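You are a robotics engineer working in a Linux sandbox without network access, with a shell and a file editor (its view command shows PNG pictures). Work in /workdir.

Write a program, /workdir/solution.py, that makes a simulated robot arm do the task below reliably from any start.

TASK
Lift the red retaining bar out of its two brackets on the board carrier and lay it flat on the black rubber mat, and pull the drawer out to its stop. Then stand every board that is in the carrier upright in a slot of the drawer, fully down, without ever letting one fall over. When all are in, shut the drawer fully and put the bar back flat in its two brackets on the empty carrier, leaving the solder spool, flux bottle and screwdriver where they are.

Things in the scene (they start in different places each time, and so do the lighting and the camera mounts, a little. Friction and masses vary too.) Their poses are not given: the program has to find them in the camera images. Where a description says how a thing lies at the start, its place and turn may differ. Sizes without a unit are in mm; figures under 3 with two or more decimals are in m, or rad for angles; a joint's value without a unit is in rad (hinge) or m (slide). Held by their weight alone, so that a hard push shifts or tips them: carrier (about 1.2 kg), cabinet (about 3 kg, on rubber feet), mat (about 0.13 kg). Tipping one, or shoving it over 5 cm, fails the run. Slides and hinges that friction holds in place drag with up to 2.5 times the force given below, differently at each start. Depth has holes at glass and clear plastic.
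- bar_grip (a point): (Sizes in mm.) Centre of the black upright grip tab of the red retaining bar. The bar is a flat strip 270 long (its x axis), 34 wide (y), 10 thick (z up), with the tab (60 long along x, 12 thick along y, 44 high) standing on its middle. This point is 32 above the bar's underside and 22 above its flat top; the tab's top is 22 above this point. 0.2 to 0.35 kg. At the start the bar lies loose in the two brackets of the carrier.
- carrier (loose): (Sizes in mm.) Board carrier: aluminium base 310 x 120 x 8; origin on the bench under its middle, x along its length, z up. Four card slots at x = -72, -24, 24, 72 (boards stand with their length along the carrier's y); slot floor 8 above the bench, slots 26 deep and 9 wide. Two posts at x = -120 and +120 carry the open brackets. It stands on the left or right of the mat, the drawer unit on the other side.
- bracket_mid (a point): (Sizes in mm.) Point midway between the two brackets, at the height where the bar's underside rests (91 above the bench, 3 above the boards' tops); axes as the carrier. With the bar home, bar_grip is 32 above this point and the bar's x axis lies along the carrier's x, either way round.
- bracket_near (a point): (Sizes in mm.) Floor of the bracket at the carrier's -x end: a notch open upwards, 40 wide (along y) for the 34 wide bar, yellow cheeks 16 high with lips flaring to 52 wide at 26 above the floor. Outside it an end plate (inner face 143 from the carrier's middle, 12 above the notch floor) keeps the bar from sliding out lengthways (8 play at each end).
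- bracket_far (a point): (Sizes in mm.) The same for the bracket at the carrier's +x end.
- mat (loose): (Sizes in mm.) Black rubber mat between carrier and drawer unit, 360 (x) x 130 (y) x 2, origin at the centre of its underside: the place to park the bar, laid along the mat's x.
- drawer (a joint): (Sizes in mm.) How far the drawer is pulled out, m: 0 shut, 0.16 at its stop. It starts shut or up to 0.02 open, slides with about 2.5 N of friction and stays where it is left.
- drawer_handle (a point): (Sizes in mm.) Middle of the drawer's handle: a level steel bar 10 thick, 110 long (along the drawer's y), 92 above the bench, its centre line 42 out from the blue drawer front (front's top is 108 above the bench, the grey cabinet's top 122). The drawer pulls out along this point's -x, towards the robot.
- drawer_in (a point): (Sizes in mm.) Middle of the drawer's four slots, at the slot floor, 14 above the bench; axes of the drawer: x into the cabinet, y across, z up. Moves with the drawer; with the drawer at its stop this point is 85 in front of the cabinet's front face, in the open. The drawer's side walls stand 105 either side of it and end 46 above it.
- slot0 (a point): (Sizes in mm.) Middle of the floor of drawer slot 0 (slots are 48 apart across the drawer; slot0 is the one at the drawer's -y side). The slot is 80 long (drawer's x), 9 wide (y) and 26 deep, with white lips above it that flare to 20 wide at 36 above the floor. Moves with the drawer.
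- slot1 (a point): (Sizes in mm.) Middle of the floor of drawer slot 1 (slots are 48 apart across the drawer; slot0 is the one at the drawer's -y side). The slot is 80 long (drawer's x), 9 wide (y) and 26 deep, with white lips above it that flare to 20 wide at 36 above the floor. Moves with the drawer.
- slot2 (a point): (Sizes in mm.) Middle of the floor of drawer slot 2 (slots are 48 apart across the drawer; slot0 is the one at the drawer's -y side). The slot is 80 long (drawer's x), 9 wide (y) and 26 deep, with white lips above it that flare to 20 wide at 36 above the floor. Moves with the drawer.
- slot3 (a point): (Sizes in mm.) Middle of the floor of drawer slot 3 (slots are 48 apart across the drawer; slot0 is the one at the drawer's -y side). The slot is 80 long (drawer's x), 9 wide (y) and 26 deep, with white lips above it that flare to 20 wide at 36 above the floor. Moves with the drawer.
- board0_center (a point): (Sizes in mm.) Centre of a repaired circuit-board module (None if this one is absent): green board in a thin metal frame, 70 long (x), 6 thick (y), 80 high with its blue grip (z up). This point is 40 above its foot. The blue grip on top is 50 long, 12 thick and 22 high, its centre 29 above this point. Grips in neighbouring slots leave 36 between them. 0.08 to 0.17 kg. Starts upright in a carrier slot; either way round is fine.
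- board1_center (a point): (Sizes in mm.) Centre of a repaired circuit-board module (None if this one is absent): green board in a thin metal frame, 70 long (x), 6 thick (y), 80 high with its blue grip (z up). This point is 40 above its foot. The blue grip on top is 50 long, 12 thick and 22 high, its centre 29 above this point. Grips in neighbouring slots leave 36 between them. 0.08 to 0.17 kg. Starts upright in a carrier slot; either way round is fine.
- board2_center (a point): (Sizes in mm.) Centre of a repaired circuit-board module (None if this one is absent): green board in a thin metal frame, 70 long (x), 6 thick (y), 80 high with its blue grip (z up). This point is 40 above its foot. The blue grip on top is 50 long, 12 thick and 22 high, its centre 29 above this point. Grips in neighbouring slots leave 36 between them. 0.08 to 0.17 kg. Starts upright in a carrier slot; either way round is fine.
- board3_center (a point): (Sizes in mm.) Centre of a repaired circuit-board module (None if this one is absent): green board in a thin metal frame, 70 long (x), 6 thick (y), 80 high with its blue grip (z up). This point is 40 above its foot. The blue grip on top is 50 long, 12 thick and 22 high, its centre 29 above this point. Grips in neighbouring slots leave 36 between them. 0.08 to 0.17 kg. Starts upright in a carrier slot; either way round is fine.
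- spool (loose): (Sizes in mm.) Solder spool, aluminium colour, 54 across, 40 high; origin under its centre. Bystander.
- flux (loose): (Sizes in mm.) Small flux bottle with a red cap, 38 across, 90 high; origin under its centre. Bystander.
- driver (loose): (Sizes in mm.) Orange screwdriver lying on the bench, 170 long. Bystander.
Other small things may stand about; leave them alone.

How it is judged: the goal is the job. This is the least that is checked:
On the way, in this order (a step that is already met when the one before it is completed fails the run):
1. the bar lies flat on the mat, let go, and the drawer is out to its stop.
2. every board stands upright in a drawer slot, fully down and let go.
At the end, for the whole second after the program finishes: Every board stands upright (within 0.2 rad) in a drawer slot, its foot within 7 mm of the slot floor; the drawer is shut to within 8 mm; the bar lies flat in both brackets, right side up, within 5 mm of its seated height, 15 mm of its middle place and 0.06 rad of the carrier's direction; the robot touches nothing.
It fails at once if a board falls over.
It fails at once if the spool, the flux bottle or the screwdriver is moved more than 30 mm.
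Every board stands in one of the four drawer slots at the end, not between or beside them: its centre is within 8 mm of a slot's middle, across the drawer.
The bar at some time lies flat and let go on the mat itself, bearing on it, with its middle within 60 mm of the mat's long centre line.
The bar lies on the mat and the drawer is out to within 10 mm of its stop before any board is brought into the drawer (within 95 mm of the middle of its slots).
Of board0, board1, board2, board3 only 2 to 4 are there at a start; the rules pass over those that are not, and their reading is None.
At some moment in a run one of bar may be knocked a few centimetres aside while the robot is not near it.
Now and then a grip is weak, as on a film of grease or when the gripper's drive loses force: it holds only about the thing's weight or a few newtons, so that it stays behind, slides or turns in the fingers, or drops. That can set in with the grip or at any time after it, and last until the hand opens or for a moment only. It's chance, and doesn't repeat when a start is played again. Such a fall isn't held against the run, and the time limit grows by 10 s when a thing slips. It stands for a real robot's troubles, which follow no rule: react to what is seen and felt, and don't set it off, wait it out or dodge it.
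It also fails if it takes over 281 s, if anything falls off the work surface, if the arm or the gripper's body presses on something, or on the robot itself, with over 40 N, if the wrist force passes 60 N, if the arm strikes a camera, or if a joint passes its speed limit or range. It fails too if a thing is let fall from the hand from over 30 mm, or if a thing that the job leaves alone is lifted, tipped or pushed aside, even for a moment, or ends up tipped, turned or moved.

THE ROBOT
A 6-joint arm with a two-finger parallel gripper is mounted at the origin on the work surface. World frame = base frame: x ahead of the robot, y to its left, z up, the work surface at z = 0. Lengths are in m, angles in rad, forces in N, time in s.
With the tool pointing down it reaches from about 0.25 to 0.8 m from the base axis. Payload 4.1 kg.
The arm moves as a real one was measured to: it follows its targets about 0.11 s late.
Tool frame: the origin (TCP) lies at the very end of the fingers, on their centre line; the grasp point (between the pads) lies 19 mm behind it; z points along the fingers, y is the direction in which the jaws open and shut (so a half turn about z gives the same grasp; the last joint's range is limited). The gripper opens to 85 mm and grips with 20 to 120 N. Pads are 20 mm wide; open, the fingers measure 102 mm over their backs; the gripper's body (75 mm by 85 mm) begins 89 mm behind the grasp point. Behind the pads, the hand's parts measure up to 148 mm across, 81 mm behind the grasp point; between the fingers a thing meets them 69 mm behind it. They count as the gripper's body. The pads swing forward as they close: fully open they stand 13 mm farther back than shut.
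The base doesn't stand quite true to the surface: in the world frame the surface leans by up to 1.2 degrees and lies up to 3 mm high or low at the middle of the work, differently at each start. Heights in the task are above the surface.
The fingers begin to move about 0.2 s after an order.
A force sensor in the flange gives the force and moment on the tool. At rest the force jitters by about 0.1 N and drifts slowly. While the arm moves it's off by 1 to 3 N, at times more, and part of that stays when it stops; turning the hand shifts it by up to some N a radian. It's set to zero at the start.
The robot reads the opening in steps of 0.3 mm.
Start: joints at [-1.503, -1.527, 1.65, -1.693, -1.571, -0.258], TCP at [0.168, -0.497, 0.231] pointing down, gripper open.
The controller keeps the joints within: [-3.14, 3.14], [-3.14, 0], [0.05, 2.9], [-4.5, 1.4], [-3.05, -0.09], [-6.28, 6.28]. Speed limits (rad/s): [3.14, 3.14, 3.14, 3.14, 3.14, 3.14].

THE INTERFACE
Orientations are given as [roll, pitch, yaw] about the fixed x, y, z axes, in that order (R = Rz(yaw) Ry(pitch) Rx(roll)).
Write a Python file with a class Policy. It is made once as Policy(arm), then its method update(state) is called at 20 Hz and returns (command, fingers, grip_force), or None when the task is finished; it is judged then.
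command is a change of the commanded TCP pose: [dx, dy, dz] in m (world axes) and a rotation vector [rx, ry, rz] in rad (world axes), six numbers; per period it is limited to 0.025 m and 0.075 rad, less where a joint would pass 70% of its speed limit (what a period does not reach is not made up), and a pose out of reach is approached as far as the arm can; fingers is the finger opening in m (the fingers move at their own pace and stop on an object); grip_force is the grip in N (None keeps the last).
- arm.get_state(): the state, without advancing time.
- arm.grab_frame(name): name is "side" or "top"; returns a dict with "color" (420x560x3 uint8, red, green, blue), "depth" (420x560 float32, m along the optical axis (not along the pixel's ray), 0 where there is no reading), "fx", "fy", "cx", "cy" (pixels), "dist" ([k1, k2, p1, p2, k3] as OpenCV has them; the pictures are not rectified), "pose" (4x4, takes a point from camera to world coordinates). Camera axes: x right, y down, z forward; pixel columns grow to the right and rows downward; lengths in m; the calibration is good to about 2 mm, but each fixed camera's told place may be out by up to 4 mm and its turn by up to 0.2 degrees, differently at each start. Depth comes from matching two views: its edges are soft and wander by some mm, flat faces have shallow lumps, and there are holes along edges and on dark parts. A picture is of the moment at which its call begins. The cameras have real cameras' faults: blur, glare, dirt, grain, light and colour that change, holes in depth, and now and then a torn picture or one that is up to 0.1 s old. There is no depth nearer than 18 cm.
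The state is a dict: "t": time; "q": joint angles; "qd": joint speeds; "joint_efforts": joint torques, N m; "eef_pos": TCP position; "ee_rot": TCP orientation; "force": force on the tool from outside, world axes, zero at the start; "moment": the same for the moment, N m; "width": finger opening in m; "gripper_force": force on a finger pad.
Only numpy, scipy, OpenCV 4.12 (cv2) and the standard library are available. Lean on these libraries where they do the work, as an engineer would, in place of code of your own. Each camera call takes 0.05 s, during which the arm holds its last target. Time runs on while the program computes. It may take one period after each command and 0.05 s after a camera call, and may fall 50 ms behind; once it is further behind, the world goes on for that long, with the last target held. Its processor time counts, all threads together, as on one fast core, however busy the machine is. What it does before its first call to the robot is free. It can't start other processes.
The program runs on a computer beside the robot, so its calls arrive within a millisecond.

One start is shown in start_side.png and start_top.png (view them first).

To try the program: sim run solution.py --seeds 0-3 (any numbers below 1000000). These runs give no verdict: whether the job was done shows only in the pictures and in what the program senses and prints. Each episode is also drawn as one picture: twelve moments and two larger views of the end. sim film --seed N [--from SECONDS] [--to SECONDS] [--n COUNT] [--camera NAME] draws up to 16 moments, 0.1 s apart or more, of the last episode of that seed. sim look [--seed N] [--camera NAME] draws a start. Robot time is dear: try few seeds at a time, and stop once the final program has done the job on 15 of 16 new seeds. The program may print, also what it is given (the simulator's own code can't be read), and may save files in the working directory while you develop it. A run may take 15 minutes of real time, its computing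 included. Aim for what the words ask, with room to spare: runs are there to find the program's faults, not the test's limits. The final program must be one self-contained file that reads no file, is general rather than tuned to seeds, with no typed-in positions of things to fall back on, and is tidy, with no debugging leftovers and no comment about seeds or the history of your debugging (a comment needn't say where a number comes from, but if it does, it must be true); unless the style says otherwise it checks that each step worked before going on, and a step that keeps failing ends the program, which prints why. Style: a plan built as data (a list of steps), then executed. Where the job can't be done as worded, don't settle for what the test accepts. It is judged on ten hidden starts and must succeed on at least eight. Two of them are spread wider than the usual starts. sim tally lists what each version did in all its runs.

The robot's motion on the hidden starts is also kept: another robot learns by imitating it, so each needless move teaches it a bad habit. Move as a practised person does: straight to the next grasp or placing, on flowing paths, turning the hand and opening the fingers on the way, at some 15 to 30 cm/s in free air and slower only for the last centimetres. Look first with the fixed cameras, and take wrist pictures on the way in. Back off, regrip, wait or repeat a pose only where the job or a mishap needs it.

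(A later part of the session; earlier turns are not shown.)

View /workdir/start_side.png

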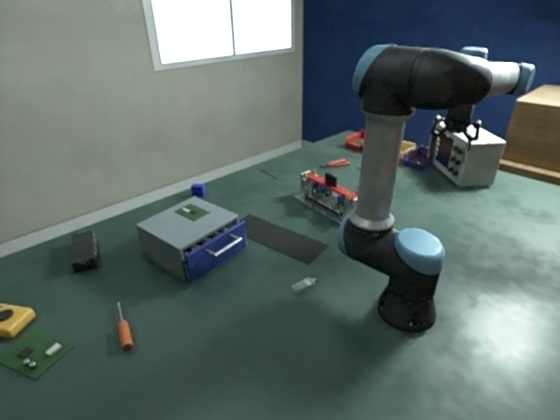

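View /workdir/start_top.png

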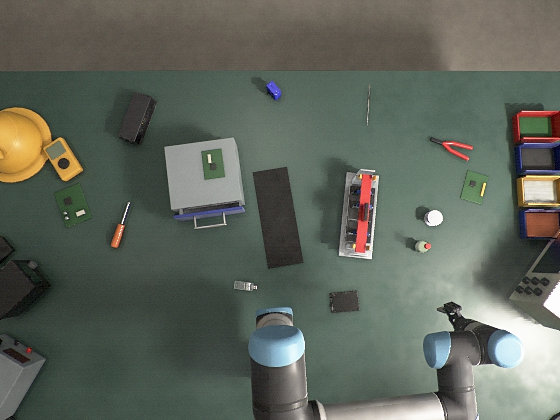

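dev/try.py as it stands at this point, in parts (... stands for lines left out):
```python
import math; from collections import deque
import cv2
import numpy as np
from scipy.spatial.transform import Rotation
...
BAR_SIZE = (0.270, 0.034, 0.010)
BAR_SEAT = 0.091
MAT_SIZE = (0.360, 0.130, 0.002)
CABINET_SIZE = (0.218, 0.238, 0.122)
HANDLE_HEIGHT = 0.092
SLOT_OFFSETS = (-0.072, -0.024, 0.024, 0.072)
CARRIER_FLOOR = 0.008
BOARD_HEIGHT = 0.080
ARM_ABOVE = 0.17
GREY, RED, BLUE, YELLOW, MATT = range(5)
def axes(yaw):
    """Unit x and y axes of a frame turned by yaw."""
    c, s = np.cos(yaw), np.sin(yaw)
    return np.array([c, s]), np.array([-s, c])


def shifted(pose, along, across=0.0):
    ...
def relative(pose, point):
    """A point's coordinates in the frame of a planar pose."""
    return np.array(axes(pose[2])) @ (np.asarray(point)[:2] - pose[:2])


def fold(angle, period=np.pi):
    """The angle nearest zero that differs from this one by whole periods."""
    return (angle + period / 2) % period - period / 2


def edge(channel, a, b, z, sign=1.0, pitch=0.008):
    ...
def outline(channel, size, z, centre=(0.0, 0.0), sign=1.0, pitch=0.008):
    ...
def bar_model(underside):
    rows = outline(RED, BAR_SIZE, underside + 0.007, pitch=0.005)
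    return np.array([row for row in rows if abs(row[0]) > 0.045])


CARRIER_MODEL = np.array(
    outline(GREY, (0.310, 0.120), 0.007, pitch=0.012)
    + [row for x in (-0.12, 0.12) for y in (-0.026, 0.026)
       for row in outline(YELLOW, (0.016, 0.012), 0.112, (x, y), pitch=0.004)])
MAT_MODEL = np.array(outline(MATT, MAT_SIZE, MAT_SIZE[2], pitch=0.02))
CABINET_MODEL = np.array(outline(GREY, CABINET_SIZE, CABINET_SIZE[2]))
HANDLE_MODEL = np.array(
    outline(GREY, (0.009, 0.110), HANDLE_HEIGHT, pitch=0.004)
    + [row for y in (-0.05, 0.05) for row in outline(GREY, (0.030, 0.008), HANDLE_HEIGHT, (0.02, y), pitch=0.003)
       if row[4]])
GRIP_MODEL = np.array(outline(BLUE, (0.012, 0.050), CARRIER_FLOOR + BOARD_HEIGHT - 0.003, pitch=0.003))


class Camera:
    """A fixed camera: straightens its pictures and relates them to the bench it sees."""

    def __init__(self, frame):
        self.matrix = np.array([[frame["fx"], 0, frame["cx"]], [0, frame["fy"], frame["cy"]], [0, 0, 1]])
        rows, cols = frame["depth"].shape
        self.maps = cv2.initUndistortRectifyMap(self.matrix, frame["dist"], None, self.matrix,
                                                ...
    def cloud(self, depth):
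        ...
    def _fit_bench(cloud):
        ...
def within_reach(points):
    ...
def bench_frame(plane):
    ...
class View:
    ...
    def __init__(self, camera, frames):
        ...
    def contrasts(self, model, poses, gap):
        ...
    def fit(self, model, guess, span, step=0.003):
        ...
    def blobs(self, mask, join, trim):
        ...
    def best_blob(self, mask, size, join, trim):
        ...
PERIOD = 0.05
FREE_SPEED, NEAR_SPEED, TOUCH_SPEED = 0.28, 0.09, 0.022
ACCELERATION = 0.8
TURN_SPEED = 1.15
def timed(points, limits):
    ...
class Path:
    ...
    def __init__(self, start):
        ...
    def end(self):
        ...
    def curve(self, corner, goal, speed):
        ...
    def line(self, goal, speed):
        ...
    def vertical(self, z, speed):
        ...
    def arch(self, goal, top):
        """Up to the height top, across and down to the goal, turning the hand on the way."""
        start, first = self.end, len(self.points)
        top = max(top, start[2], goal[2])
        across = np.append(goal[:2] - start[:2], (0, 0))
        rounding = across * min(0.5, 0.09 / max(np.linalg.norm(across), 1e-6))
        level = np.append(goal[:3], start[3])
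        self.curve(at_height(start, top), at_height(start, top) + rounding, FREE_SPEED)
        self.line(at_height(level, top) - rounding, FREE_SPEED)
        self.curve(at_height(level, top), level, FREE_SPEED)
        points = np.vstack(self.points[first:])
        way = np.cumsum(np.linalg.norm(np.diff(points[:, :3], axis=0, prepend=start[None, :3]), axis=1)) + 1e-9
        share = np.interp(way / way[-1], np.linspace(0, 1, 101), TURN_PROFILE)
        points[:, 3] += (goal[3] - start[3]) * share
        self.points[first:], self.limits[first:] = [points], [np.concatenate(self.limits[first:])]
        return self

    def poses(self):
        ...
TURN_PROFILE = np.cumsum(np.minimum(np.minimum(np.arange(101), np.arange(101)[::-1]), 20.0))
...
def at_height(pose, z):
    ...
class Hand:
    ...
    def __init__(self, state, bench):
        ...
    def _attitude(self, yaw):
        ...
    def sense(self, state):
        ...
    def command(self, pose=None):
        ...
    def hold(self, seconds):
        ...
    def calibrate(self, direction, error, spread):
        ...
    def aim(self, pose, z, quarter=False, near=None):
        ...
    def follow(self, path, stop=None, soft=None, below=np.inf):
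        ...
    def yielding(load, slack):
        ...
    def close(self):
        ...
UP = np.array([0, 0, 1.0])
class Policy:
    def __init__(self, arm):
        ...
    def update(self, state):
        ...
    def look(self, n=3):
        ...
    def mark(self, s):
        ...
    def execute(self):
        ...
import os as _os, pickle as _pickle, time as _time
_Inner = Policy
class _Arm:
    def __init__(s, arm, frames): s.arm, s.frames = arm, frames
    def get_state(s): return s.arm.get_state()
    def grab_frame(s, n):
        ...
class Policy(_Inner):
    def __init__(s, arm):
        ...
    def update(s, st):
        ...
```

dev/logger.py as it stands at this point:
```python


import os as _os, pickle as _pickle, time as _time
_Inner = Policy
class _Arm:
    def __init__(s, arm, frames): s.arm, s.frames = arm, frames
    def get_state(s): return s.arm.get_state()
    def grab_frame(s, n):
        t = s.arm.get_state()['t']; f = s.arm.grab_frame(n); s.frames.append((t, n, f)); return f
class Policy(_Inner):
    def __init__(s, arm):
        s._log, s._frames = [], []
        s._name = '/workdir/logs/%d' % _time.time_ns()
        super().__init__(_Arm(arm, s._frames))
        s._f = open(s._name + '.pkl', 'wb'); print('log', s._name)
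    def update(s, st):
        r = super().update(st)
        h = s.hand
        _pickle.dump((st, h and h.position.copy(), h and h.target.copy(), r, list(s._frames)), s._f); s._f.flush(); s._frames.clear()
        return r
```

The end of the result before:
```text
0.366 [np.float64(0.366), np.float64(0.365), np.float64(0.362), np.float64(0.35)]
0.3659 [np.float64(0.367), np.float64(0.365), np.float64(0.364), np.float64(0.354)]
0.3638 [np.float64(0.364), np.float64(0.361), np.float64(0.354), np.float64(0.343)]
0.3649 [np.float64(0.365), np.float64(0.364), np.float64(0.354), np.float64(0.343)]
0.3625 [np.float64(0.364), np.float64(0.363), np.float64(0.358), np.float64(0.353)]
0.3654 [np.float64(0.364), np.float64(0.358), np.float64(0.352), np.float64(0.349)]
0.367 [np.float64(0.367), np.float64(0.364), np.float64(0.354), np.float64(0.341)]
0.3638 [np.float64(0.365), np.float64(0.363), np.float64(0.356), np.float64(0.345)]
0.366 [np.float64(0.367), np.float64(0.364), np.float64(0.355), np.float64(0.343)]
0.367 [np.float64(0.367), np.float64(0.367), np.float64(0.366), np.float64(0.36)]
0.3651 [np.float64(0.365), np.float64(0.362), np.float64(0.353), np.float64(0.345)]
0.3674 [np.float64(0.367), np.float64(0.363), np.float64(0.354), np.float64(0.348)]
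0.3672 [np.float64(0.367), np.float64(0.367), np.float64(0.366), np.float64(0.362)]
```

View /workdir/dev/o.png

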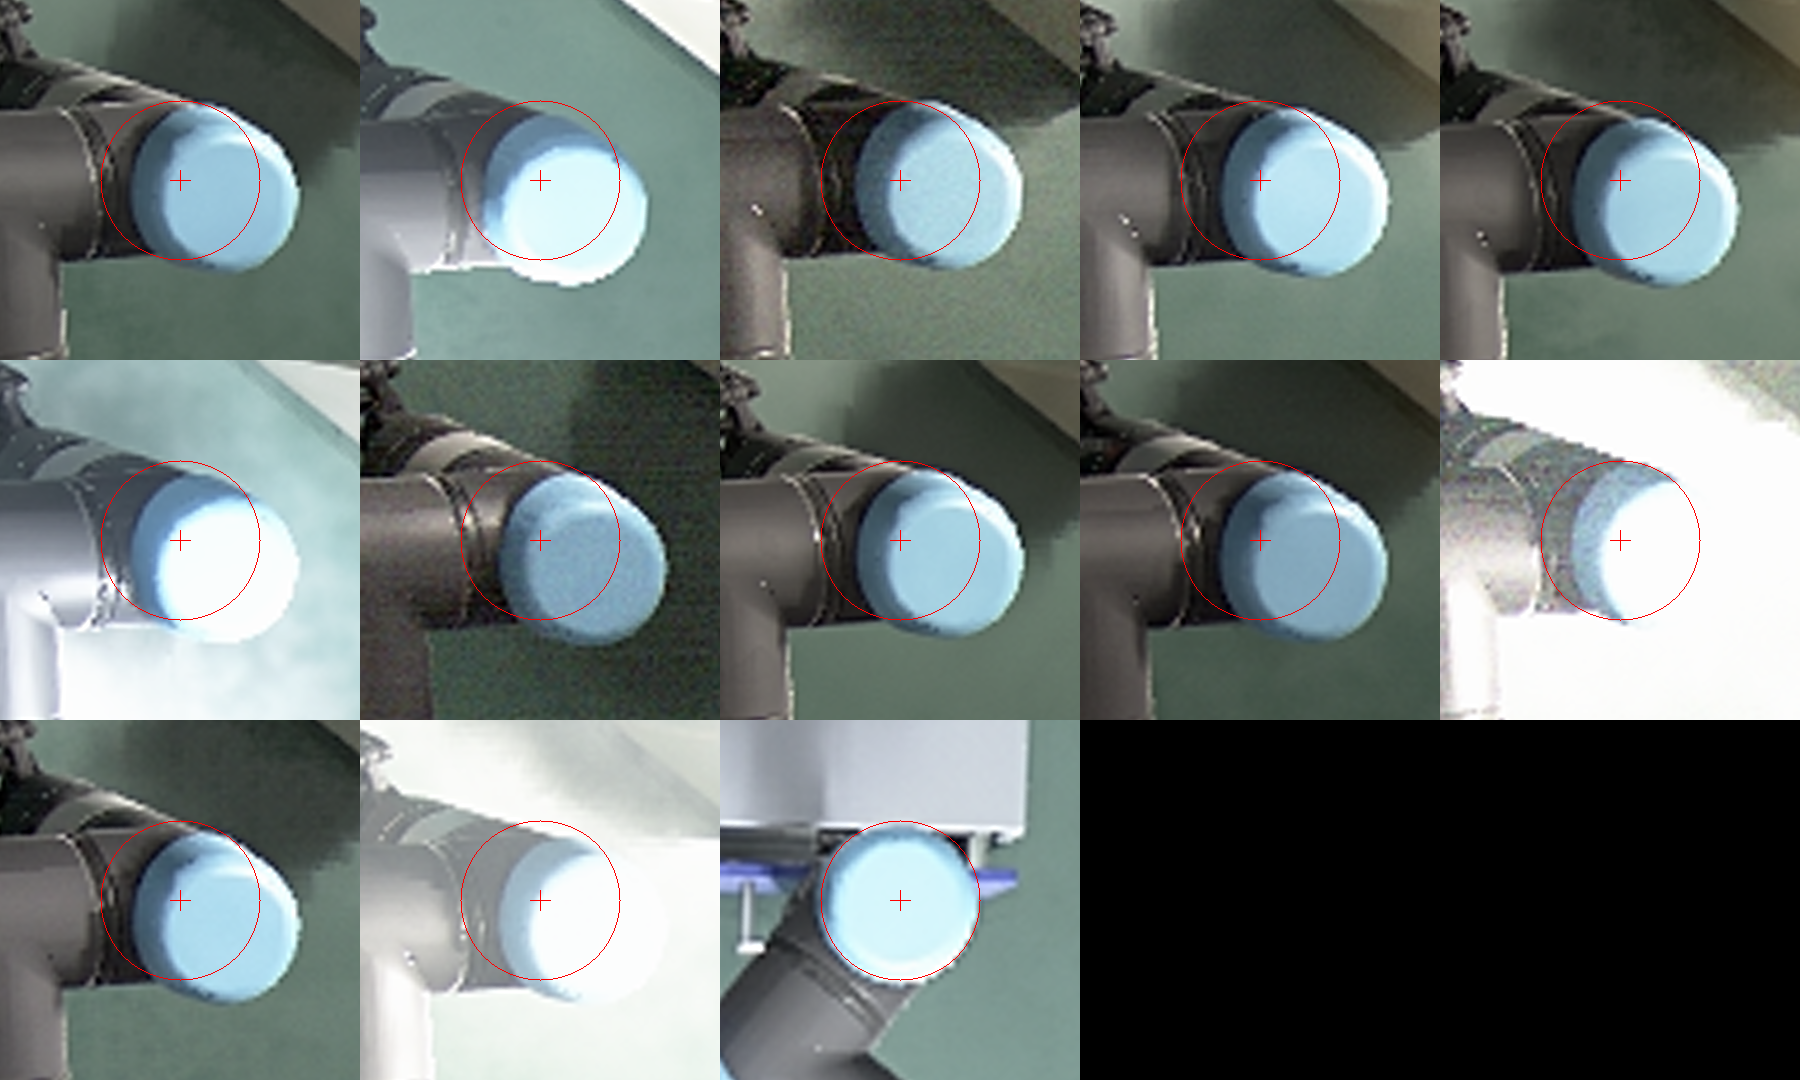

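```bash
cd /workdir; cat > solution.py <<'E'
"""Moves the circuit boards from their carrier into the drawer.

Things are found by fitting their outlines to pictures of the top camera. All poses are in the
bench's frame as that camera sees it; the camera's offset from the arm is learnt during the job,
from the wrist and from things the hand has held. The job itself is the list PLAN at the end.
"""
import math
from collections import Counter, deque, namedtuple

import cv2
import numpy as np
from scipy.spatial.transform import Rotation

cv2.setNumThreads(1)

# The things (m). A planar pose is (x, y, yaw); a pose of the hand is (x, y, z, yaw).
BAR_SIZE = (0.270, 0.034, 0.010)
BAR_SEAT = 0.091
TAB_TOP = 0.054
MAT_SIZE = (0.360, 0.130, 0.002)
CABINET_SIZE = (0.218, 0.238, 0.122)
HANDLE_HEIGHT = 0.092
HANDLE_SHUT = -0.160            # along the cabinet's x, from its middle
DRAWER_TRAVEL = 0.160
HANDLE_OUT = HANDLE_SHUT - DRAWER_TRAVEL
HANDLE_TO_SLOTS = 0.126
SLOT_OFFSETS = (-0.072, -0.024, 0.024, 0.072)
SLOT_DEPTH = 0.026
LIP_HEIGHT = 0.036
CARRIER_FLOOR, DRAWER_FLOOR = 0.008, 0.014
BOARD_HEIGHT = 0.080

# The robot (m).
CAP_RADIUS, CAP_HEIGHT = 0.039, 0.350       # the blue cap on the wrist, above the fingertips
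PUSH_REACH = 0.016                          # from the TCP to the handle's axis when the fingers' sides push it
BAR_HOLD, BOARD_HOLD = 0.022, 0.052         # fingertips above the underside of the thing held
BAR_OPENING, NARROW_OPENING = 0.044, 0.034
EMPTY_WIDTH = 0.003
BAR_GRIP, LIGHT_GRIP = 25.0, 20.0           # N

# Motion (s, m/s, m/s^2, rad/s) and the heights it keeps to (m).
PERIOD = 0.05
FREE_SPEED, LIFT_SPEED, DRAWER_SPEED = 0.28, 0.20, 0.16
NEAR_SPEED, ENTER_SPEED, FEEL_SPEED, TOUCH_SPEED = 0.10, 0.05, 0.025, 0.012
ACCELERATION = 0.8
TURN_SPEED, JOINT_SPEED = 1.15, 1.7
OVER_BOARDS, OVER_ALL = 0.100, 0.150
ARM_ABOVE = 0.17

TRIES = 4
GREY, RED, BLUE, YELLOW, MATT, CYAN = range(6)
UP = np.array([0.0, 0.0, 1.0])


class StepFailed(Exception):
    """A step did not work; resume names the step to go back to, if it is not the same one."""

    def __init__(self, reason, resume=None):
        super().__init__(reason)
        self.resume = resume


class Stuck(Exception):
    """The job cannot go on."""


# ---------------------------------------------------------------- geometry

def axes(yaw):
    """Unit x and y axes of a frame turned by yaw."""
    c, s = math.cos(yaw), math.sin(yaw)
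    return np.array([[c, s], [-s, c]])


def shifted(pose, along, across=0.0):
    """A planar pose moved along its own axes."""
    return np.append(pose[:2] + np.array([along, across]) @ axes(pose[2]), pose[2])


def relative(pose, point):
    """A point's coordinates in the frame of a planar pose."""
    return axes(pose[2]) @ (point[:2] - pose[:2])


def fold(angle, period=np.pi):
    """The angle nearest zero that differs from this one by whole periods."""
    return (angle + period / 2) % period - period / 2


def at_height(pose, z):
    return np.array([pose[0], pose[1], z, pose[-1]])


def within_reach(points):
    return (points[..., 0] > 0.15) & (points[..., 0] < 1.0) & (abs(points[..., 1]) < 0.7)


def bench_frame(plane):
    """Rotation and origin, in the world, of the frame that has the plane z = ax + by + c as its z = 0."""
    return Rotation.from_rotvec([plane[1], -plane[0], 0]), plane[2] * UP


# ---------------------------------------------------------------- outlines of the things
# A model has one row (x, y, z, nx, ny, channel) for each point on an edge; in that colour
# channel the picture is brighter on the side to which the normal (nx, ny) points.

def outline(channel, size, z, centre=(0.0, 0.0), pitch=0.008):
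    """Model rows of a level rectangle."""
    corners = np.array([(1, 1), (-1, 1), (-1, -1), (1, -1)]) * np.array(size[:2]) / 2 + centre
    rows = []
    for a, b in zip(np.roll(corners, 1, axis=0), corners):
        length = np.linalg.norm(b - a)
        count = max(1, round(length / pitch))
        rows += [(*(a + (b - a) * (i + 0.5) / count), z, (a[1] - b[1]) / length, (b[0] - a[0]) / length, channel)
                 for i in range(count)]
    return np.array(rows)


def raised(model, z):
    return model + (0, 0, z, 0, 0, 0)


BAR_MODEL = np.array([row for row in outline(RED, BAR_SIZE, 0.007, pitch=0.005) if abs(row[0]) > 0.04])
GRIP_MODEL = outline(BLUE, (0.012, 0.050), BOARD_HEIGHT - 0.003, pitch=0.003)
MAT_MODEL = outline(MATT, MAT_SIZE, MAT_SIZE[2], pitch=0.02)
CABINET_MODEL = outline(GREY, CABINET_SIZE, CABINET_SIZE[2])
CARRIER_MODEL = np.vstack(
    [outline(GREY, (0.310, 0.120), 0.007, pitch=0.012)]
    + [outline(YELLOW, (0.016, 0.012), 0.112, (x, y), 0.004) for x in (-0.12, 0.12) for y in (-0.026, 0.026)])
HANDLE_MODEL = np.vstack(
    [outline(GREY, (0.009, 0.110), HANDLE_HEIGHT, pitch=0.004)]
    + [row for y in (-0.05, 0.05) for row in outline(GREY, (0.030, 0.008), HANDLE_HEIGHT, (0.02, y), 0.003) if row[4]])
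CAP_MODEL = np.array([(CAP_RADIUS * c, CAP_RADIUS * s, CAP_HEIGHT, -c, -s, CYAN)
                      for c, s in (axes(a)[0] for a in np.linspace(0, 2 * np.pi, 48, endpoint=False))])


# ---------------------------------------------------------------- seeing

class Camera:
    """A fixed camera: straightens its pictures and relates them to the bench it sees."""

    def __init__(self, frame):
        matrix = np.array([[frame["fx"], 0, frame["cx"]], [0, frame["fy"], frame["cy"]], [0, 0, 1]])
        rows, cols = frame["depth"].shape
        self.maps = cv2.initUndistortRectifyMap(matrix, frame["dist"], None, matrix, (cols, rows), cv2.CV_32FC1)
        u, v = np.meshgrid(np.arange(cols), np.arange(rows))
        self.rays = cv2.transform(np.dstack([u, v, np.ones_like(u)]).astype(np.float32), np.linalg.inv(matrix))
        self.pose = frame["pose"]
        self.plane = self._fit_bench(self.cloud(frame["depth"]))
        rotation, origin = bench_frame(self.plane)
        self.pose = np.eye(4)
        self.pose[:3] = rotation.as_matrix().T @ (frame["pose"][:3] - np.outer(origin, (0, 0, 0, 1)))
        self.projection = matrix @ np.linalg.inv(self.pose)[:3]

    def cloud(self, depth):
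        depth = cv2.remap(depth, *self.maps, cv2.INTER_NEAREST)
        points = cv2.transform(self.rays * depth[..., None], self.pose[:3])
        points[depth <= 0] = np.nan
        return points

    @staticmethod
    def _fit_bench(cloud):
        points = cloud[::3, ::3].reshape(-1, 3)
        points = points[within_reach(points) & (abs(points[:, 2]) < 0.04)]
        design = np.column_stack([points[:, :2], np.ones(len(points))])
        keep = np.ones(len(points), bool)
        for band in (0.02, 0.012, 0.008, 0.008):
            plane = np.linalg.lstsq(design[keep], points[keep, 2], rcond=None)[0]
            keep = abs(points[:, 2] - design @ plane) < band
        return plane


# seen: the share of the outline that the arm does not hide; contrast: the mean step across that part.
Fit = namedtuple("Fit", "pose seen contrast")


class View:
    """Some frames of one camera, averaged, to which outlines are fitted."""

    def __init__(self, camera, frames):
        self.camera = camera
        depths = [frame["depth"] for frame in frames]
        self.cloud = camera.cloud(sum(depths) / np.maximum(sum(np.sign(depth) for depth in depths), 1))
        self.height = self.cloud[..., 2]
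        colour = sum(frame["color"].astype(np.float32) for frame in frames) / (255 * len(frames))
        r, g, b = cv2.split(cv2.GaussianBlur(cv2.remap(colour, *camera.maps, cv2.INTER_LINEAR), (0, 0), 0.6))
        grey = (r + g + b) / 3
        green = (g - r) / (grey + 0.1)
        bench = within_reach(self.cloud[::4, ::4]) & (abs(self.height[::4, ::4]) < 0.01)
        self.channels = {
            GREY: grey,
            RED: np.maximum(r - g - abs(g - b), 0),
            BLUE: np.maximum(b - np.maximum(r, g), 0),
            YELLOW: np.maximum(np.minimum(r, g) - b, 0),
            MATT: np.clip(1 - grey / np.median(grey[::4, ::4][bench]), 0, 0.4)
            + 0.3 * np.clip(1 - green / np.median(green[::4, ::4][bench]), 0, 1)}
        arm = cv2.dilate((self.height > ARM_ABOVE).astype(np.uint8), np.ones((7, 7), np.uint8)) > 0
        for channel in self.channels.values():
            channel[arm] = np.nan
        self.channels[CYAN] = b - r / 2

    def steps(self, model, poses, gap):
        """For each pose and model row, the step in the picture across the edge; NaN where it is hidden."""
        c, s, p = np.cos(poses[:, 2]), np.sin(poses[:, 2]), self.camera.projection[..., None]
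        to_pixels = np.stack([c * p[:, 0] + s * p[:, 1], c * p[:, 1] - s * p[:, 0], np.ones_like(c) * p[:, 2],
                              poses[:, 0] * p[:, 0] + poses[:, 1] * p[:, 1] + p[:, 3]], axis=2).astype(np.float32)
        steps = np.zeros((len(poses), len(model)), np.float32)
        for channel in np.unique(model[:, 5]):
            rows = model[:, 5] == channel
            for side in (1, -1):
                points = np.column_stack([model[rows, :2] + side * gap * model[rows, 3:5], model[rows, 2],
                                          np.ones(rows.sum())]).astype(np.float32)
                u, v, w = to_pixels @ points.T
                steps[:, rows] += side * cv2.remap(self.channels[channel], u / w, v / w, cv2.INTER_LINEAR)
        return steps

    def fit(self, model, guess, span, step=0.003):
        """Coarse-to-fine search for the model within span (along, across, yaw) of the guess."""
        radius = np.linalg.norm(model[:, :2], axis=1).max()
        pose, span = guess, np.array(span)
        while step > 0.0002:
            pitch = np.array([step, step, step / radius])
            ranges = [np.arange(-n, n + 1) * d for n, d in zip(np.ceil(span / pitch - 1e-6), pitch)]
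            grid = np.stack(np.meshgrid(*ranges), axis=-1).reshape(-1, 3)
            poses = pose + np.column_stack([grid[:, :2] @ axes(pose[2]), grid[:, 2]])
            steps = self.steps(model, poses, max(0.003, 0.8 * step))
            best = np.argmax(np.nansum(steps / (1 + abs(steps) / 0.4), axis=1))
            pose, span, step = poses[best], np.where(span > 0, 1.2 * pitch, 0), step / 2.5
        visible = np.isfinite(steps[best])
        return Fit(pose, visible.mean(), np.nansum(steps[best]) / max(visible.sum(), 1))

    def patches(self, mask, join, trim):
        """Planar pose, width and points of each sizeable patch of the mask within reach."""
        mask = (mask & within_reach(self.cloud)).astype(np.uint8)
        merged = cv2.morphologyEx(mask, cv2.MORPH_CLOSE, np.ones((join, join), np.uint8))
        merged = cv2.morphologyEx(merged, cv2.MORPH_OPEN, np.ones((trim, trim), np.uint8))
        _, labels, stats, _ = cv2.connectedComponentsWithStats(merged)
        for label in np.flatnonzero(stats[1:, cv2.CC_STAT_AREA] > 120) + 1:
            points = self.cloud[(labels == label) & (mask > 0)]
            centre, sides, angle = cv2.minAreaRect(points[:, :2].copy())
            yield np.array([*centre, fold(np.radians(angle + 90 * np.argmax(sides)))]), min(sides), points


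def strongest(fits, name, contrast):
    best = max(fits, key=lambda fit: fit.seen * fit.contrast, default=None)
    if best is None or best.contrast < contrast:
        raise StepFailed(f"the {name} is not to be seen")
    return best


class Scene:
    """Where the things are, kept up to date from views."""

    def __init__(self, view):
        tops = view.patches(abs(view.height - CABINET_SIZE[2]) < 0.013, 3, 9)
        self.cabinet = strongest(
            (view.fit(CABINET_MODEL, np.append(pose[:2], fold(pose[2], np.pi / 2)), (0.02, 0.02, 0.12), 0.004)
             for pose, width, _ in tops if width > 0.15), "cabinet", 0.03).pose
        self.handle = strongest(
            [view.fit(HANDLE_MODEL, shifted(self.cabinet, HANDLE_SHUT - 0.01), (0.018, 0.006, 0), 0.002)],
            "drawer's handle", 0.02).pose
        bar = strongest(
            (view.fit(raised(BAR_MODEL, BAR_SEAT), pose, (0.07, 0.03, 0.25), 0.008)
             for pose, width, _ in view.patches(abs(view.height - 0.11) < 0.04, 11, 3) if width < 0.15), "bar", 0.03)
        self.bar, self.bar_height, self.vivid = bar.pose, BAR_SEAT, bar.contrast
        self.carrier = strongest([view.fit(CARRIER_MODEL, self.bar, (0.009, 0.006, 0.03))], "carrier", 0.03).pose
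        between = (self.cabinet + self.carrier) / 2
        self.mat = strongest([view.fit(MAT_MODEL, between, (0.22, 0.18, 0.7), 0.014)], "mat", 0.1).pose
        self.boards = {}        # carrier slot: the pose of its board, or None if it is seen to be empty
        self.filled = set()     # drawer slots

    @property
    def drawer_opening(self):
        return HANDLE_SHUT - relative(self.cabinet, self.handle)[0]

    def slot(self, index):
        return shifted(self.handle, HANDLE_TO_SLOTS, SLOT_OFFSETS[index])

    def see_carrier(self, view):
        fit = view.fit(CARRIER_MODEL, self.carrier, (0.009, 0.009, 0.04))
        if fit.seen > 0.6:
            self.carrier = fit.pose

    def see_boards(self, view):
        self.see_carrier(view)
        for index, offset in enumerate(SLOT_OFFSETS):
            fit = view.fit(raised(GRIP_MODEL, CARRIER_FLOOR), shifted(self.carrier, offset), (0.004, 0.006, 0), 0.002)
            dbg('board', index, relative(self.carrier, fit.pose), fit.seen, fit.contrast / self.vivid)
            if fit.seen > 0.95:
                self.boards[index] = fit.pose if fit.contrast > 0.15 * self.vivid else None

    def see_cabinet(self, view):
        fit = view.fit(CABINET_MODEL, self.cabinet, (0.012, 0.009, 0.04))
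        dbg('cabinet', relative(self.cabinet, fit.pose), (fit.pose - self.cabinet)[2:], fit.seen)
        if fit.seen > 0.7:
            self.cabinet = fit.pose

    def see_drawer(self, view):
        """Returns whether the handle was seen."""
        self.see_cabinet(view)
        guess = shifted(self.cabinet, relative(self.cabinet, self.handle)[0])
        fit = view.fit(HANDLE_MODEL, guess, (0.02, 0.004, 0), 0.002)
        dbg('handle', relative(self.cabinet, fit.pose), relative(self.handle, fit.pose), fit.seen, fit.contrast)
        if fit.seen > 0.7:
            self.handle = fit.pose
        return fit.seen > 0.7

    def see_bar(self, view):
        """Follows the bar through a knock. Returns whether it was seen."""
        fit = view.fit(raised(BAR_MODEL, self.bar_height), self.bar, (0.07, 0.07, 0.5), 0.008)
        dbg('bar', relative(self.bar, fit.pose), (fit.pose - self.bar)[2:], fit.seen, fit.contrast / self.vivid)
        found = fit.seen > 0.4 and fit.contrast > 0.4 * self.vivid
        if found:
            self.bar = fit.pose
        return found

    def search_bar(self, view):
        """Finds the bar wherever it has fallen."""
        fits = {}
        for pose, _, points in view.patches(view.channels[RED] > 0.5 * self.vivid, 21, 3):
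            height = np.median(points[:, 2]) - BAR_SIZE[2]
            height = next((z for z in (MAT_SIZE[2], BAR_SEAT) if abs(height - z) < 0.007), height)
            fits[height] = view.fit(raised(BAR_MODEL, height), pose, (0.07, 0.02, 0.2), 0.006)
        best = strongest(fits.values(), "bar", 0.3 * self.vivid)
        self.bar, self.bar_height = best.pose, next(z for z, fit in fits.items() if fit is best)


# ---------------------------------------------------------------- moving

class Path:
    """A path of the hand, put together from lines and rounded corners, each with its speed limit."""

    def __init__(self, start):
        self.points, self.limits = np.array([start]), np.zeros(1)

    def curve(self, corner, goal, speed):
        start = self.points[-1]
        count = 2 + int((np.linalg.norm(corner - start) + np.linalg.norm(goal - corner)) / 0.002)
        t = np.linspace(0, 1, count + 1)[1:, None]
        self.points = np.vstack([self.points, (1 - t) ** 2 * start + 2 * t * (1 - t) * corner + t ** 2 * goal])
        self.limits = np.append(self.limits, np.full(count, speed))
        return self

    def line(self, goal, speed):
        return self.curve((self.points[-1] + goal) / 2, goal, speed)

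    def vertical(self, z, speed):
        return self.line(at_height(self.points[-1], z), speed)

    def rise(self, z):
        return self.vertical(max(z, self.points[-1, 2]), LIFT_SPEED)

    def arch(self, goal, top):
        """Up to the height top, across and down to the goal, turning the hand on the way."""
        start, first = self.points[-1], len(self.points) - 1
        across = np.append(goal[:2] - start[:2], (0, 0))
        distance = np.linalg.norm(across)
        top = max(top, start[2], goal[2]) if distance > 0.004 else max(start[2], goal[2])
        rounding = across * min(0.5, 0.1 / max(distance, 1e-6))
        unturned = np.append(goal[:3], start[3])
        self.curve(at_height(start, top), at_height(start, top) + rounding, FREE_SPEED)
        self.line(at_height(unturned, top) - rounding, FREE_SPEED)
        self.curve(at_height(unturned, top), unturned, FREE_SPEED)
        legs = np.linalg.norm(np.diff(self.points[first:], axis=0), axis=1) + 1e-9
        way = (np.cumsum(legs) - legs / 2) / legs.sum()
        turned = np.cumsum(legs * np.minimum(np.minimum(way, 1 - way), 0.2))
        self.points[first + 1:, 3] += (goal[3] - start[3]) * turned / turned[-1]
        return self

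    def poses(self):
        """The poses to command, one period apart."""
        lengths = np.linalg.norm(np.diff(self.points, axis=0) * (1, 1, 1, 0.08), axis=1)
        keep = np.append(True, lengths > 1e-6)
        points, limits, lengths = self.points[keep], self.limits[keep], lengths[keep[1:]]
        if len(points) < 3:
            return self.points[-1:]
        heading = np.diff(points, axis=0) / lengths[:, None]
        bend = np.linalg.norm(np.diff(heading[:, :3], axis=0), axis=1) / ((lengths[1:] + lengths[:-1]) / 2)
        swing = np.diff(np.arctan2(points[:, 1], points[:, 0])) / lengths
        joints = np.maximum(abs(swing), abs(heading[:, 3] - swing))
        speed = np.zeros(len(points))
        speed[1:-1] = np.minimum.reduce([limits[1:-1], np.sqrt(1.5 * ACCELERATION / (bend + 1e-6)),
                                         TURN_SPEED / (abs(heading[1:, 3]) + 1e-6), JOINT_SPEED / (joints[1:] + 1e-6)])
        ramp = 2 * ACCELERATION * np.append(0, np.cumsum(lengths))
        squared = np.minimum(np.minimum.accumulate(speed ** 2 - ramp) + ramp,
                             np.minimum.accumulate((speed ** 2 + ramp)[::-1])[::-1] - ramp)
        speed = np.sqrt(np.maximum(squared, 0))
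        times = np.append(0, np.cumsum(2 * lengths / (speed[1:] + speed[:-1])))
        ticks = np.linspace(0, times[-1], math.ceil(times[-1] / PERIOD) + 1)[1:]
        return np.column_stack([np.interp(ticks, times, column) for column in points.T])


class Hand:
    """The gripper, commanded and sensed in the bench's frame. Its moves are generators of commands."""

    def __init__(self, state, plane):
        self.rotation, self.origin = bench_frame(plane)
        self.opening, self.grip, self.holding = state["width"], LIGHT_GRIP, None
        self.forces = deque(maxlen=4)
        self.sense(state)
        self.target = np.append(self.position, state["ee_rot"][2])
        self.attitude = Rotation.from_euler("xyz", state["ee_rot"])
        self.lean = (self.attitude * self._upright(self.target[3]).inv()).as_rotvec()
        self.detour = np.zeros(4)               # what calibration has put between the hand and its path
        self.doubt = np.eye(2) * 0.005 ** 2     # covariance of the camera's remaining offset

    def _upright(self, yaw):
        return self.rotation * Rotation.from_euler("xz", [np.pi, yaw])

    def sense(self, state):
        self.position = self.rotation.apply(state["eef_pos"] - self.origin, inverse=True)
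        self.force = self.rotation.apply(state["force"], inverse=True)
        self.forces.append(self.force)
        self.width, self.squeeze = state["width"], state["gripper_force"]

    def command(self, pose):
        self.lean = 0.85 * self.lean
        attitude = Rotation.from_rotvec(self.lean) * self._upright(pose[3])
        move = self.rotation.apply(pose[:3] - self.target[:3])
        turn = (attitude * self.attitude.inv()).as_rotvec()
        self.target, self.attitude = np.array(pose), attitude
        return np.append(move, turn), self.opening, self.grip

    def calibrate(self, direction, error, spread):
        """Weighs in that, along direction, the camera puts a thing further by error than the arm does."""
        gain = self.doubt @ direction / (direction @ self.doubt @ direction + spread ** 2)
        self.doubt -= np.outer(gain, direction @ self.doubt)
        shift = np.append(gain * error, 0)
        self.origin -= self.rotation.apply(shift)
        self.position += shift
        self.target[:3] += shift
        self.detour[:3] += shift
        dbg('calibrate', direction.round(2).tolist(), np.array([error]), 'total', -self.origin[:2])

    def aim(self, pose, z, crosswise=False):
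        """The hand's pose over a planar pose, the way round that needs less turning.

        The jaws close along the pose's y axis, or along its x axis if crosswise.
        """
        swing = math.atan2(pose[1], pose[0]) - math.atan2(self.target[1], self.target[0])
        easy = self.target[3] + 0.3 * swing
        return np.array([pose[0], pose[1], z, easy + fold(pose[2] + crosswise * np.pi / 2 - easy)])

    def path(self):
        self.detour = np.zeros(4)
        return Path(self.target)

    def follow(self, path, watch=None):
        """Follows the path until watch, called each period, returns True; returns whether it did."""
        for pose in path.poses():
            if self.holding and self.width < EMPTY_WIDTH:
                lost, self.holding = self.holding, None
                yield from self.brake()
                raise StepFailed(f"the {lost} slipped out of the fingers")
            if watch and watch():
                yield self.command(np.append(self.position, self.target[3]))
                return True
            self.detour *= 0.7
            yield self.command(pose + self.detour)
        if watch:
            for _ in range(3):
                if watch():
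                    yield self.command(np.append(self.position, self.target[3]))
                    return True
                yield self.command(self.target)
        return False

    def brake(self):
        for _ in range(4):
            yield self.command(self.target)

    def start_closing(self, grip):
        self.opening, self.grip = 0.0, grip
        yield self.command(self.target)

    def finish_closing(self, name):
        """Waits until the fingers have stopped, and checks that they hold something."""
        for _ in range(20):
            before = self.width
            yield self.command(self.target)
            if abs(self.width - before) < 0.001 and (self.squeeze > 0.5 * self.grip or self.width < EMPTY_WIDTH):
                break
        if not EMPTY_WIDTH < self.width < 0.016:
            raise StepFailed(f"the fingers missed the {name}")
        if self.squeeze < 0.5 * self.grip:
            raise StepFailed(f"the grip on the {name} is weak")
        self.holding = name

    def start_opening(self, opening):
        self.opening, self.holding = opening, None
        yield self.command(self.target)

    def finish_opening(self):
        for _ in range(10):
            if self.width > 0.014:
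                break
            yield self.command(self.target)


class Resistance:
    """Watches for the force against the hand's travel to rise, once the hand has passed a point."""

    def __init__(self, hand, direction, point, rise):
        self.hand, self.direction, self.point, self.rise = hand, direction, point, rise
        self.level = None

    def __call__(self):
        hand = self.hand
        if (hand.position - self.point[:3]) @ self.direction < 0:
            return False
        level = -np.median(hand.forces, axis=0) @ self.direction
        self.level = level if self.level is None else min(level, self.level)
        return -hand.force @ self.direction > self.level + self.rise


# ---------------------------------------------------------------- the job

class Policy:
    def __init__(self, arm):
        self.arm = arm
        self.camera = self.scene = self.hand = None
        self.run = self.execute(PLAN)

    def update(self, state):
        if self.hand:
            self.hand.sense(state)
        return next(self.run, None)

    def execute(self, plan):
        names = [step.name for step in plan]
        index, failures = 0, Counter()
        while index < len(plan):
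            step = plan[index]
            dbg('STEP', step.name)
            try:
                yield from step.action(self, *step.arguments)
                index += 1
            except (StepFailed, Stuck) as failure:
                failures[step.name] += 1
                if isinstance(failure, Stuck) or failures[step.name] == TRIES:
                    print(f"Giving up at '{step.name}': {failure}.")
                    return
                print(f"'{step.name}' did not work: {failure}. Trying again.")
                index = names.index(failure.resume or step.name)
                if self.hand:
                    yield from self.recover()
        print("Done.")

    def look(self, count=3):
        frames = [self.arm.grab_frame("top") for _ in range(count)]
        self.camera = self.camera or Camera(frames[0])
        if self.hand:
            self.hand.sense(self.arm.get_state())
        return View(self.camera, frames)

    def recover(self):
        """Lets go, takes the arm out of the picture and looks at everything again."""
        hand, scene = self.hand, self.scene
        yield from hand.start_opening(NARROW_OPENING)
        yield from hand.finish_opening()
        bearing = math.atan2(hand.target[1], hand.target[0]) - 0.3
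        aside = np.append(0.3 * axes(bearing)[0], (0.2, hand.target[3]))
        yield from hand.follow(hand.path().rise(OVER_ALL).arch(aside, 0.2))
        yield from hand.brake()
        view = self.look()
        scene.search_bar(view)
        scene.see_boards(view)
        scene.see_drawer(view)

    def sight_wrist(self, view, position):
        fit = view.fit(raised(CAP_MODEL, position[2]), np.append(position[:2], 0), (0.012, 0.012, 0))
        dbg('cap', fit.pose[:2] - position[:2], fit.contrast)
        if fit.contrast > 0.04:
            for axis, error in zip(np.eye(2), fit.pose[:2] - position[:2]):
                self.hand.calibrate(axis, error, 0.002)

    def survey(self):
        self.scene = Scene(self.look(5))
        plane = self.camera.plane.copy()
        middle = plane @ np.append(self.scene.mat[:2], 1)
        plane[2] += np.clip(middle / 2, -0.003, 0.003) - middle
        self.hand = Hand(self.arm.get_state(), plane)
        yield self.hand.command(self.hand.target)

    def grasp_bar(self):
        hand, scene = self.hand, self.scene
        goal = hand.aim(scene.bar, scene.bar_height + BAR_HOLD)
        above = scene.bar_height + TAB_TOP + 0.015
        hand.opening = BAR_OPENING
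        path = hand.path().rise(OVER_BOARDS + 0.015)
        path.arch(at_height(goal, max(above, OVER_BOARDS)), max(above + 0.03, OVER_ALL))
        path.vertical(above, LIFT_SPEED).vertical(goal[2], NEAR_SPEED)
        sighted = hand.doubt.trace() < 0.004 ** 2

        def watch():
            nonlocal sighted
            if not sighted and np.linalg.norm(hand.position - at_height(goal, above)[:3]) < 0.01:
                sighted, position = True, hand.position.copy()
                self.sight_wrist(self.look(1), position)

        yield from hand.follow(path, None if sighted else watch)
        yield from hand.start_closing(BAR_GRIP)
        view = self.look()
        yield from hand.finish_closing("bar")
        return view

    def lay_bar(self, place, height):
        """Carries the bar to a planar pose and lowers it until it bears; returns how much too high it stopped."""
        hand = self.hand
        goal = hand.aim(place, height + BAR_HOLD)
        clear = BAR_SEAT + 0.03 + BAR_HOLD
        path = hand.path().rise(clear).arch(at_height(goal, clear), OVER_ALL + BAR_HOLD)
        path.vertical(min(goal[2] + 0.025, clear), LIFT_SPEED).vertical(goal[2] + 0.004, ENTER_SPEED)
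        path.vertical(goal[2] - 0.008, TOUCH_SPEED)
        if not (yield from hand.follow(path, self.landing(goal, 0.03, 6.0))):
            dbg('no contact')
        dbg('bar landed', hand.position - goal[:3])
        return hand.position[2] - goal[2]

    def landing(self, goal, height, force):
        """A watch for contact on the last stretch, from this height down to the goal."""
        hand = self.hand
        resistance = Resistance(hand, -UP, at_height(goal, goal[2] + height), force)
        return lambda: np.linalg.norm(hand.position[:2] - goal[:2]) < 0.01 and resistance()

    def sight_bar(self, view, laid):
        """The fingers centred the bar, so where it lies sideways tells the camera's offset."""
        fit = view.fit(raised(BAR_MODEL, MAT_SIZE[2]), laid, (0.012, 0.009, 0))
        dbg('sight bar', relative(laid, fit.pose), fit.seen, fit.contrast / self.scene.vivid)
        if fit.seen > 0.15 and fit.contrast > 0.4 * self.scene.vivid:
            self.hand.calibrate(axes(laid[2])[1], relative(laid, fit.pose)[1], 0.0007 / math.sqrt(fit.seen))
            return fit.pose
        return laid

    def park_bar(self):
        hand, scene = self.hand, self.scene
        yield from self.grasp_bar()
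        if (yield from self.lay_bar(scene.mat, MAT_SIZE[2])) > 0.025:
            raise StepFailed("the bar came down on something above the mat")
        yield from hand.start_opening(NARROW_OPENING)
        view = self.look()
        scene.bar = self.sight_bar(view, np.append(hand.position[:2], scene.mat[2]))
        scene.bar_height = MAT_SIZE[2]
        yield from hand.finish_opening()

    def check_bar_parked(self, view):
        scene = self.scene
        if scene.see_bar(view) and (abs(relative(scene.mat, scene.bar)) > (0.1, 0.05)).any():
            raise StepFailed("the bar is off the mat", resume="park the bar")

    def open_drawer(self):
        hand, scene = self.hand, self.scene
        goal = hand.aim(scene.handle, HANDLE_HEIGHT - 0.015, crosswise=True)
        hand.opening = NARROW_OPENING
        path = hand.path().rise(OVER_BOARDS).arch(at_height(goal, CABINET_SIZE[2]), OVER_ALL + 0.01)
        yield from hand.follow(path.vertical(HANDLE_HEIGHT + 0.01, LIFT_SPEED).vertical(goal[2], NEAR_SPEED))
        yield from hand.start_closing(LIGHT_GRIP)
        view = self.look()
        scene.see_boards(view)
        scene.see_bar(view)
        yield from hand.finish_closing("handle")

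        outward = -np.append(axes(scene.cabinet[2])[0], (0, 0))
        stop = hand.target + outward * (relative(scene.cabinet, hand.target)[0] - HANDLE_OUT)
        path = hand.path()
        if scene.drawer_opening < DRAWER_TRAVEL - 0.01:
            path.line(stop - 0.008 * outward, DRAWER_SPEED)
        path.line(stop + 0.005 * outward, FEEL_SPEED)
        felt = yield from hand.follow(path, Resistance(hand, outward[:3], stop - 0.007 * outward, 2.5))
        yield from hand.start_opening(NARROW_OPENING)
        view = self.look()
        scene.see_cabinet(view)
        scene.handle = shifted(scene.cabinet, relative(scene.cabinet, hand.position)[0])
        dbg('pulled', felt, np.array([scene.drawer_opening]))
        if scene.drawer_opening < DRAWER_TRAVEL - 0.006:
            raise StepFailed("the drawer is not out to its stop")
        if felt:
            hand.calibrate(outward[:2], DRAWER_TRAVEL - scene.drawer_opening, 0.001)
            scene.handle = shifted(scene.cabinet, HANDLE_OUT)
        scene.see_boards(view)
        self.check_bar_parked(view)
        yield from hand.finish_opening()

    def stow_board(self, index):
        hand, scene = self.hand, self.scene
        if index not in scene.boards:
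            raise StepFailed("the carrier's slot was hidden")
        if scene.boards[index] is None:
            return
        goal = hand.aim(scene.boards[index], CARRIER_FLOOR + BOARD_HOLD, crosswise=True)
        path = hand.path().rise(OVER_BOARDS).arch(at_height(goal, OVER_BOARDS), OVER_ALL)
        yield from hand.follow(path.vertical(goal[2], NEAR_SPEED))
        yield from hand.start_closing(LIGHT_GRIP)
        view = self.look()
        scene.see_drawer(view)
        scene.see_bar(view)
        if scene.drawer_opening < DRAWER_TRAVEL - 0.006:
            raise StepFailed("the drawer is not out to its stop", resume="open the drawer")
        yield from hand.finish_closing("board")

        slot = min(set(range(4)) - scene.filled, key=lambda i: np.linalg.norm(relative(scene.carrier, scene.slot(i))))
        goal = hand.aim(scene.slot(slot), DRAWER_FLOOR + BOARD_HOLD)
        clear = OVER_BOARDS + BOARD_HOLD
        path = hand.path().vertical(hand.target[2] + SLOT_DEPTH, NEAR_SPEED).rise(clear - 0.005)
        path.arch(at_height(goal, clear), OVER_ALL + BOARD_HOLD - 0.005).vertical(goal[2] + LIP_HEIGHT + 0.006, LIFT_SPEED)
        path.vertical(goal[2] + 0.004, ENTER_SPEED).vertical(goal[2] - 0.007, TOUCH_SPEED)
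        felt = yield from hand.follow(path, self.landing(goal, LIP_HEIGHT + 0.01, 5.0))
        dbg('board landed', felt, hand.position - goal[:3])
        if hand.position[2] - goal[2] > SLOT_DEPTH - 0.004:
            raise Stuck("the board does not go into its slot")
        scene.filled.add(slot)
        scene.boards[index] = None
        yield from hand.start_opening(NARROW_OPENING)
        scene.see_boards(self.look())
        yield from hand.finish_opening()

    def shut_drawer(self):
        hand, scene = self.hand, self.scene
        inward = np.append(axes(scene.cabinet[2])[0], (0, 0))
        touch = hand.aim(shifted(scene.handle, -PUSH_REACH), HANDLE_HEIGHT - 0.012)
        shut = touch + inward * scene.drawer_opening
        before = touch - 0.012 * inward
        path = hand.path().rise(OVER_BOARDS).arch(at_height(before, OVER_BOARDS), OVER_ALL - 0.01)
        path.curve(before, touch - 0.002 * inward, NEAR_SPEED).line(touch + 0.003 * inward, ENTER_SPEED)
        path.line(shut - 0.006 * inward, DRAWER_SPEED).line(shut + 0.003 * inward, FEEL_SPEED)
        felt = yield from hand.follow(path, Resistance(hand, inward[:3], shut - 0.005 * inward, 2.5))
        view = self.look()
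        scene.see_cabinet(view)
        scene.handle = shifted(scene.cabinet, relative(scene.cabinet, hand.position)[0] + PUSH_REACH)
        dbg('pushed', felt, np.array([scene.drawer_opening]))
        if scene.drawer_opening > 0.005:
            raise StepFailed("the drawer is not shut")
        scene.see_carrier(view)
        if not scene.see_bar(view):
            raise StepFailed("the bar was hidden", resume="put the bar back")

    def return_bar(self):
        hand, scene = self.hand, self.scene
        view = yield from self.grasp_bar()
        scene.see_drawer(view)
        high = yield from self.lay_bar(scene.carrier, BAR_SEAT)
        yield from hand.start_opening(BAR_OPENING)
        yield from hand.finish_opening()
        yield from hand.follow(hand.path().rise(0.2))
        yield from hand.brake()
        view = self.look()
        scene.bar, scene.bar_height = scene.carrier, BAR_SEAT
        scene.see_bar(view)
        scene.see_drawer(view)


Step = namedtuple("Step", "name action arguments", defaults=[()])

PLAN = [
    Step("survey the bench", Policy.survey),
    Step("park the bar", Policy.park_bar),
    Step("open the drawer", Policy.open_drawer),
    *(Step(f"stow the board from carrier slot {index}", Policy.stow_board, (index,)) for index in range(4)),
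    Step("shut the drawer", Policy.shut_drawer),
    Step("put the bar back", Policy.return_bar),
]
E
cat > dev/logger.py <<'E'


import os as _os, pickle as _pickle, time as _time
_Inner = Policy
_now = [0]
def dbg(*a):
    print('%.2f' % _now[0], *[np.round(x * 1000, 1).tolist() if isinstance(x, np.ndarray) else round(float(x), 2) if isinstance(x, (float, np.floating)) else x for x in a])
class _Arm:
    def __init__(s, arm, frames): s.arm, s.frames = arm, frames
    def get_state(s): return s.arm.get_state()
    def grab_frame(s, n):
        t = s.arm.get_state(); f = s.arm.grab_frame(n); s.frames.append((t, n, f)); return f
class Policy(_Inner):
    def __init__(s, arm):
        s._frames = []
        s._name = '/workdir/logs/%d' % _time.time_ns()
        super().__init__(_Arm(arm, s._frames))
        s._f = open(s._name + '.pkl', 'wb'); print('log', s._name)
    def update(s, st):
        _now[0] = st['t']
        r = super().update(st)
        h = s.hand
        _pickle.dump((st, h and h.position.copy(), h and h.target.copy(), r, list(s._frames)), s._f); s._f.flush(); s._frames.clear()
        return r
E
cat > dev/run.sh <<'E'
#!/bin/bash
cd /workdir; cat ${SRC:-solution.py} dev/logger.py $EXTRA > dev/try.py; sim run dev/try.py --seeds $1 > dev/last.txt 2>&1; cat dev/last.txt >> dev/all.txt; cat dev/last.txt
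E
chmod +x dev/run.sh; df -h /workdir | tail -1; dev/run.sh 1
```

```text
/dev/vda        252G  2.0G   80G   3% /
seed 1: ran (20.74 s, 0.64 s of it while the program computed)
  peaks (forces smoothed over 0.04 s; joint_speed as a share of its limit): {'wrist_N': 13.69, 'joint_speed': 0.51}
  printed:
    log /workdir/logs/1799216389931809185
    0.00 STEP survey the bench
    0.61 STEP park the bar
    4.16 cap [-4.8, 1.3] 0.28
    4.16 calibrate [1.0, 0.0] [-4.8] total [-4.1, -0.0]
    4.16 calibrate [0.0, 1.0] [1.3] total [-4.1, 1.1]
    7.96 bar landed [-0.2, 0.0, 0.9]
    8.01 sight bar [0.7, 3.0] 0.12 0.82
    8.21 STEP open the drawer
    10.76 board 0 [-71.7, -1.4] 1.0 0.6
    10.76 board 1 [-24.0, -0.0] 1.0 0.56
    10.76 board 2 [30.4, 8.7] 1.0 0.01
    10.76 board 3 [71.5, -0.8] 1.0 0.59
    10.76 bar [1.0, 6.1] [1.5] 1.0 0.88
    12.77 cabinet [-1.8, -0.0] [-4.5] 1.0
    12.77 pulled True [160.5]
    12.77 calibrate [-1.0, 0.03] [-0.5] total [-3.8, 1.1]
    12.77 board 0 [-71.7, -2.0] 1.0 0.59
    12.77 board 1 [-24.0, -0.9] 1.0 0.53
    12.77 board 2 [31.4, 8.4] 1.0 0.01
    12.77 board 3 [71.7, -1.2] 1.0 0.58
    12.77 bar [0.0, 0.0] [0.0] 1.0 0.89
    13.03 STEP stow the board from carrier slot 0
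    15.83 cabinet [0.0, 0.0] [0.0] 1.0
    15.83 handle [-320.0, -2.8] [0.0, -2.8] 1.0 0.26
    15.83 bar [0.0, 0.0] [0.0] 1.0 0.88
    19.44 board landed True [0.4, -1.3, 31.2]
    Giving up at 'stow the board from carrier slot 0': the board does not go into its slot.
seed 1 drawn, picture: /workdir/pics/film_14_1.png
1 run
```

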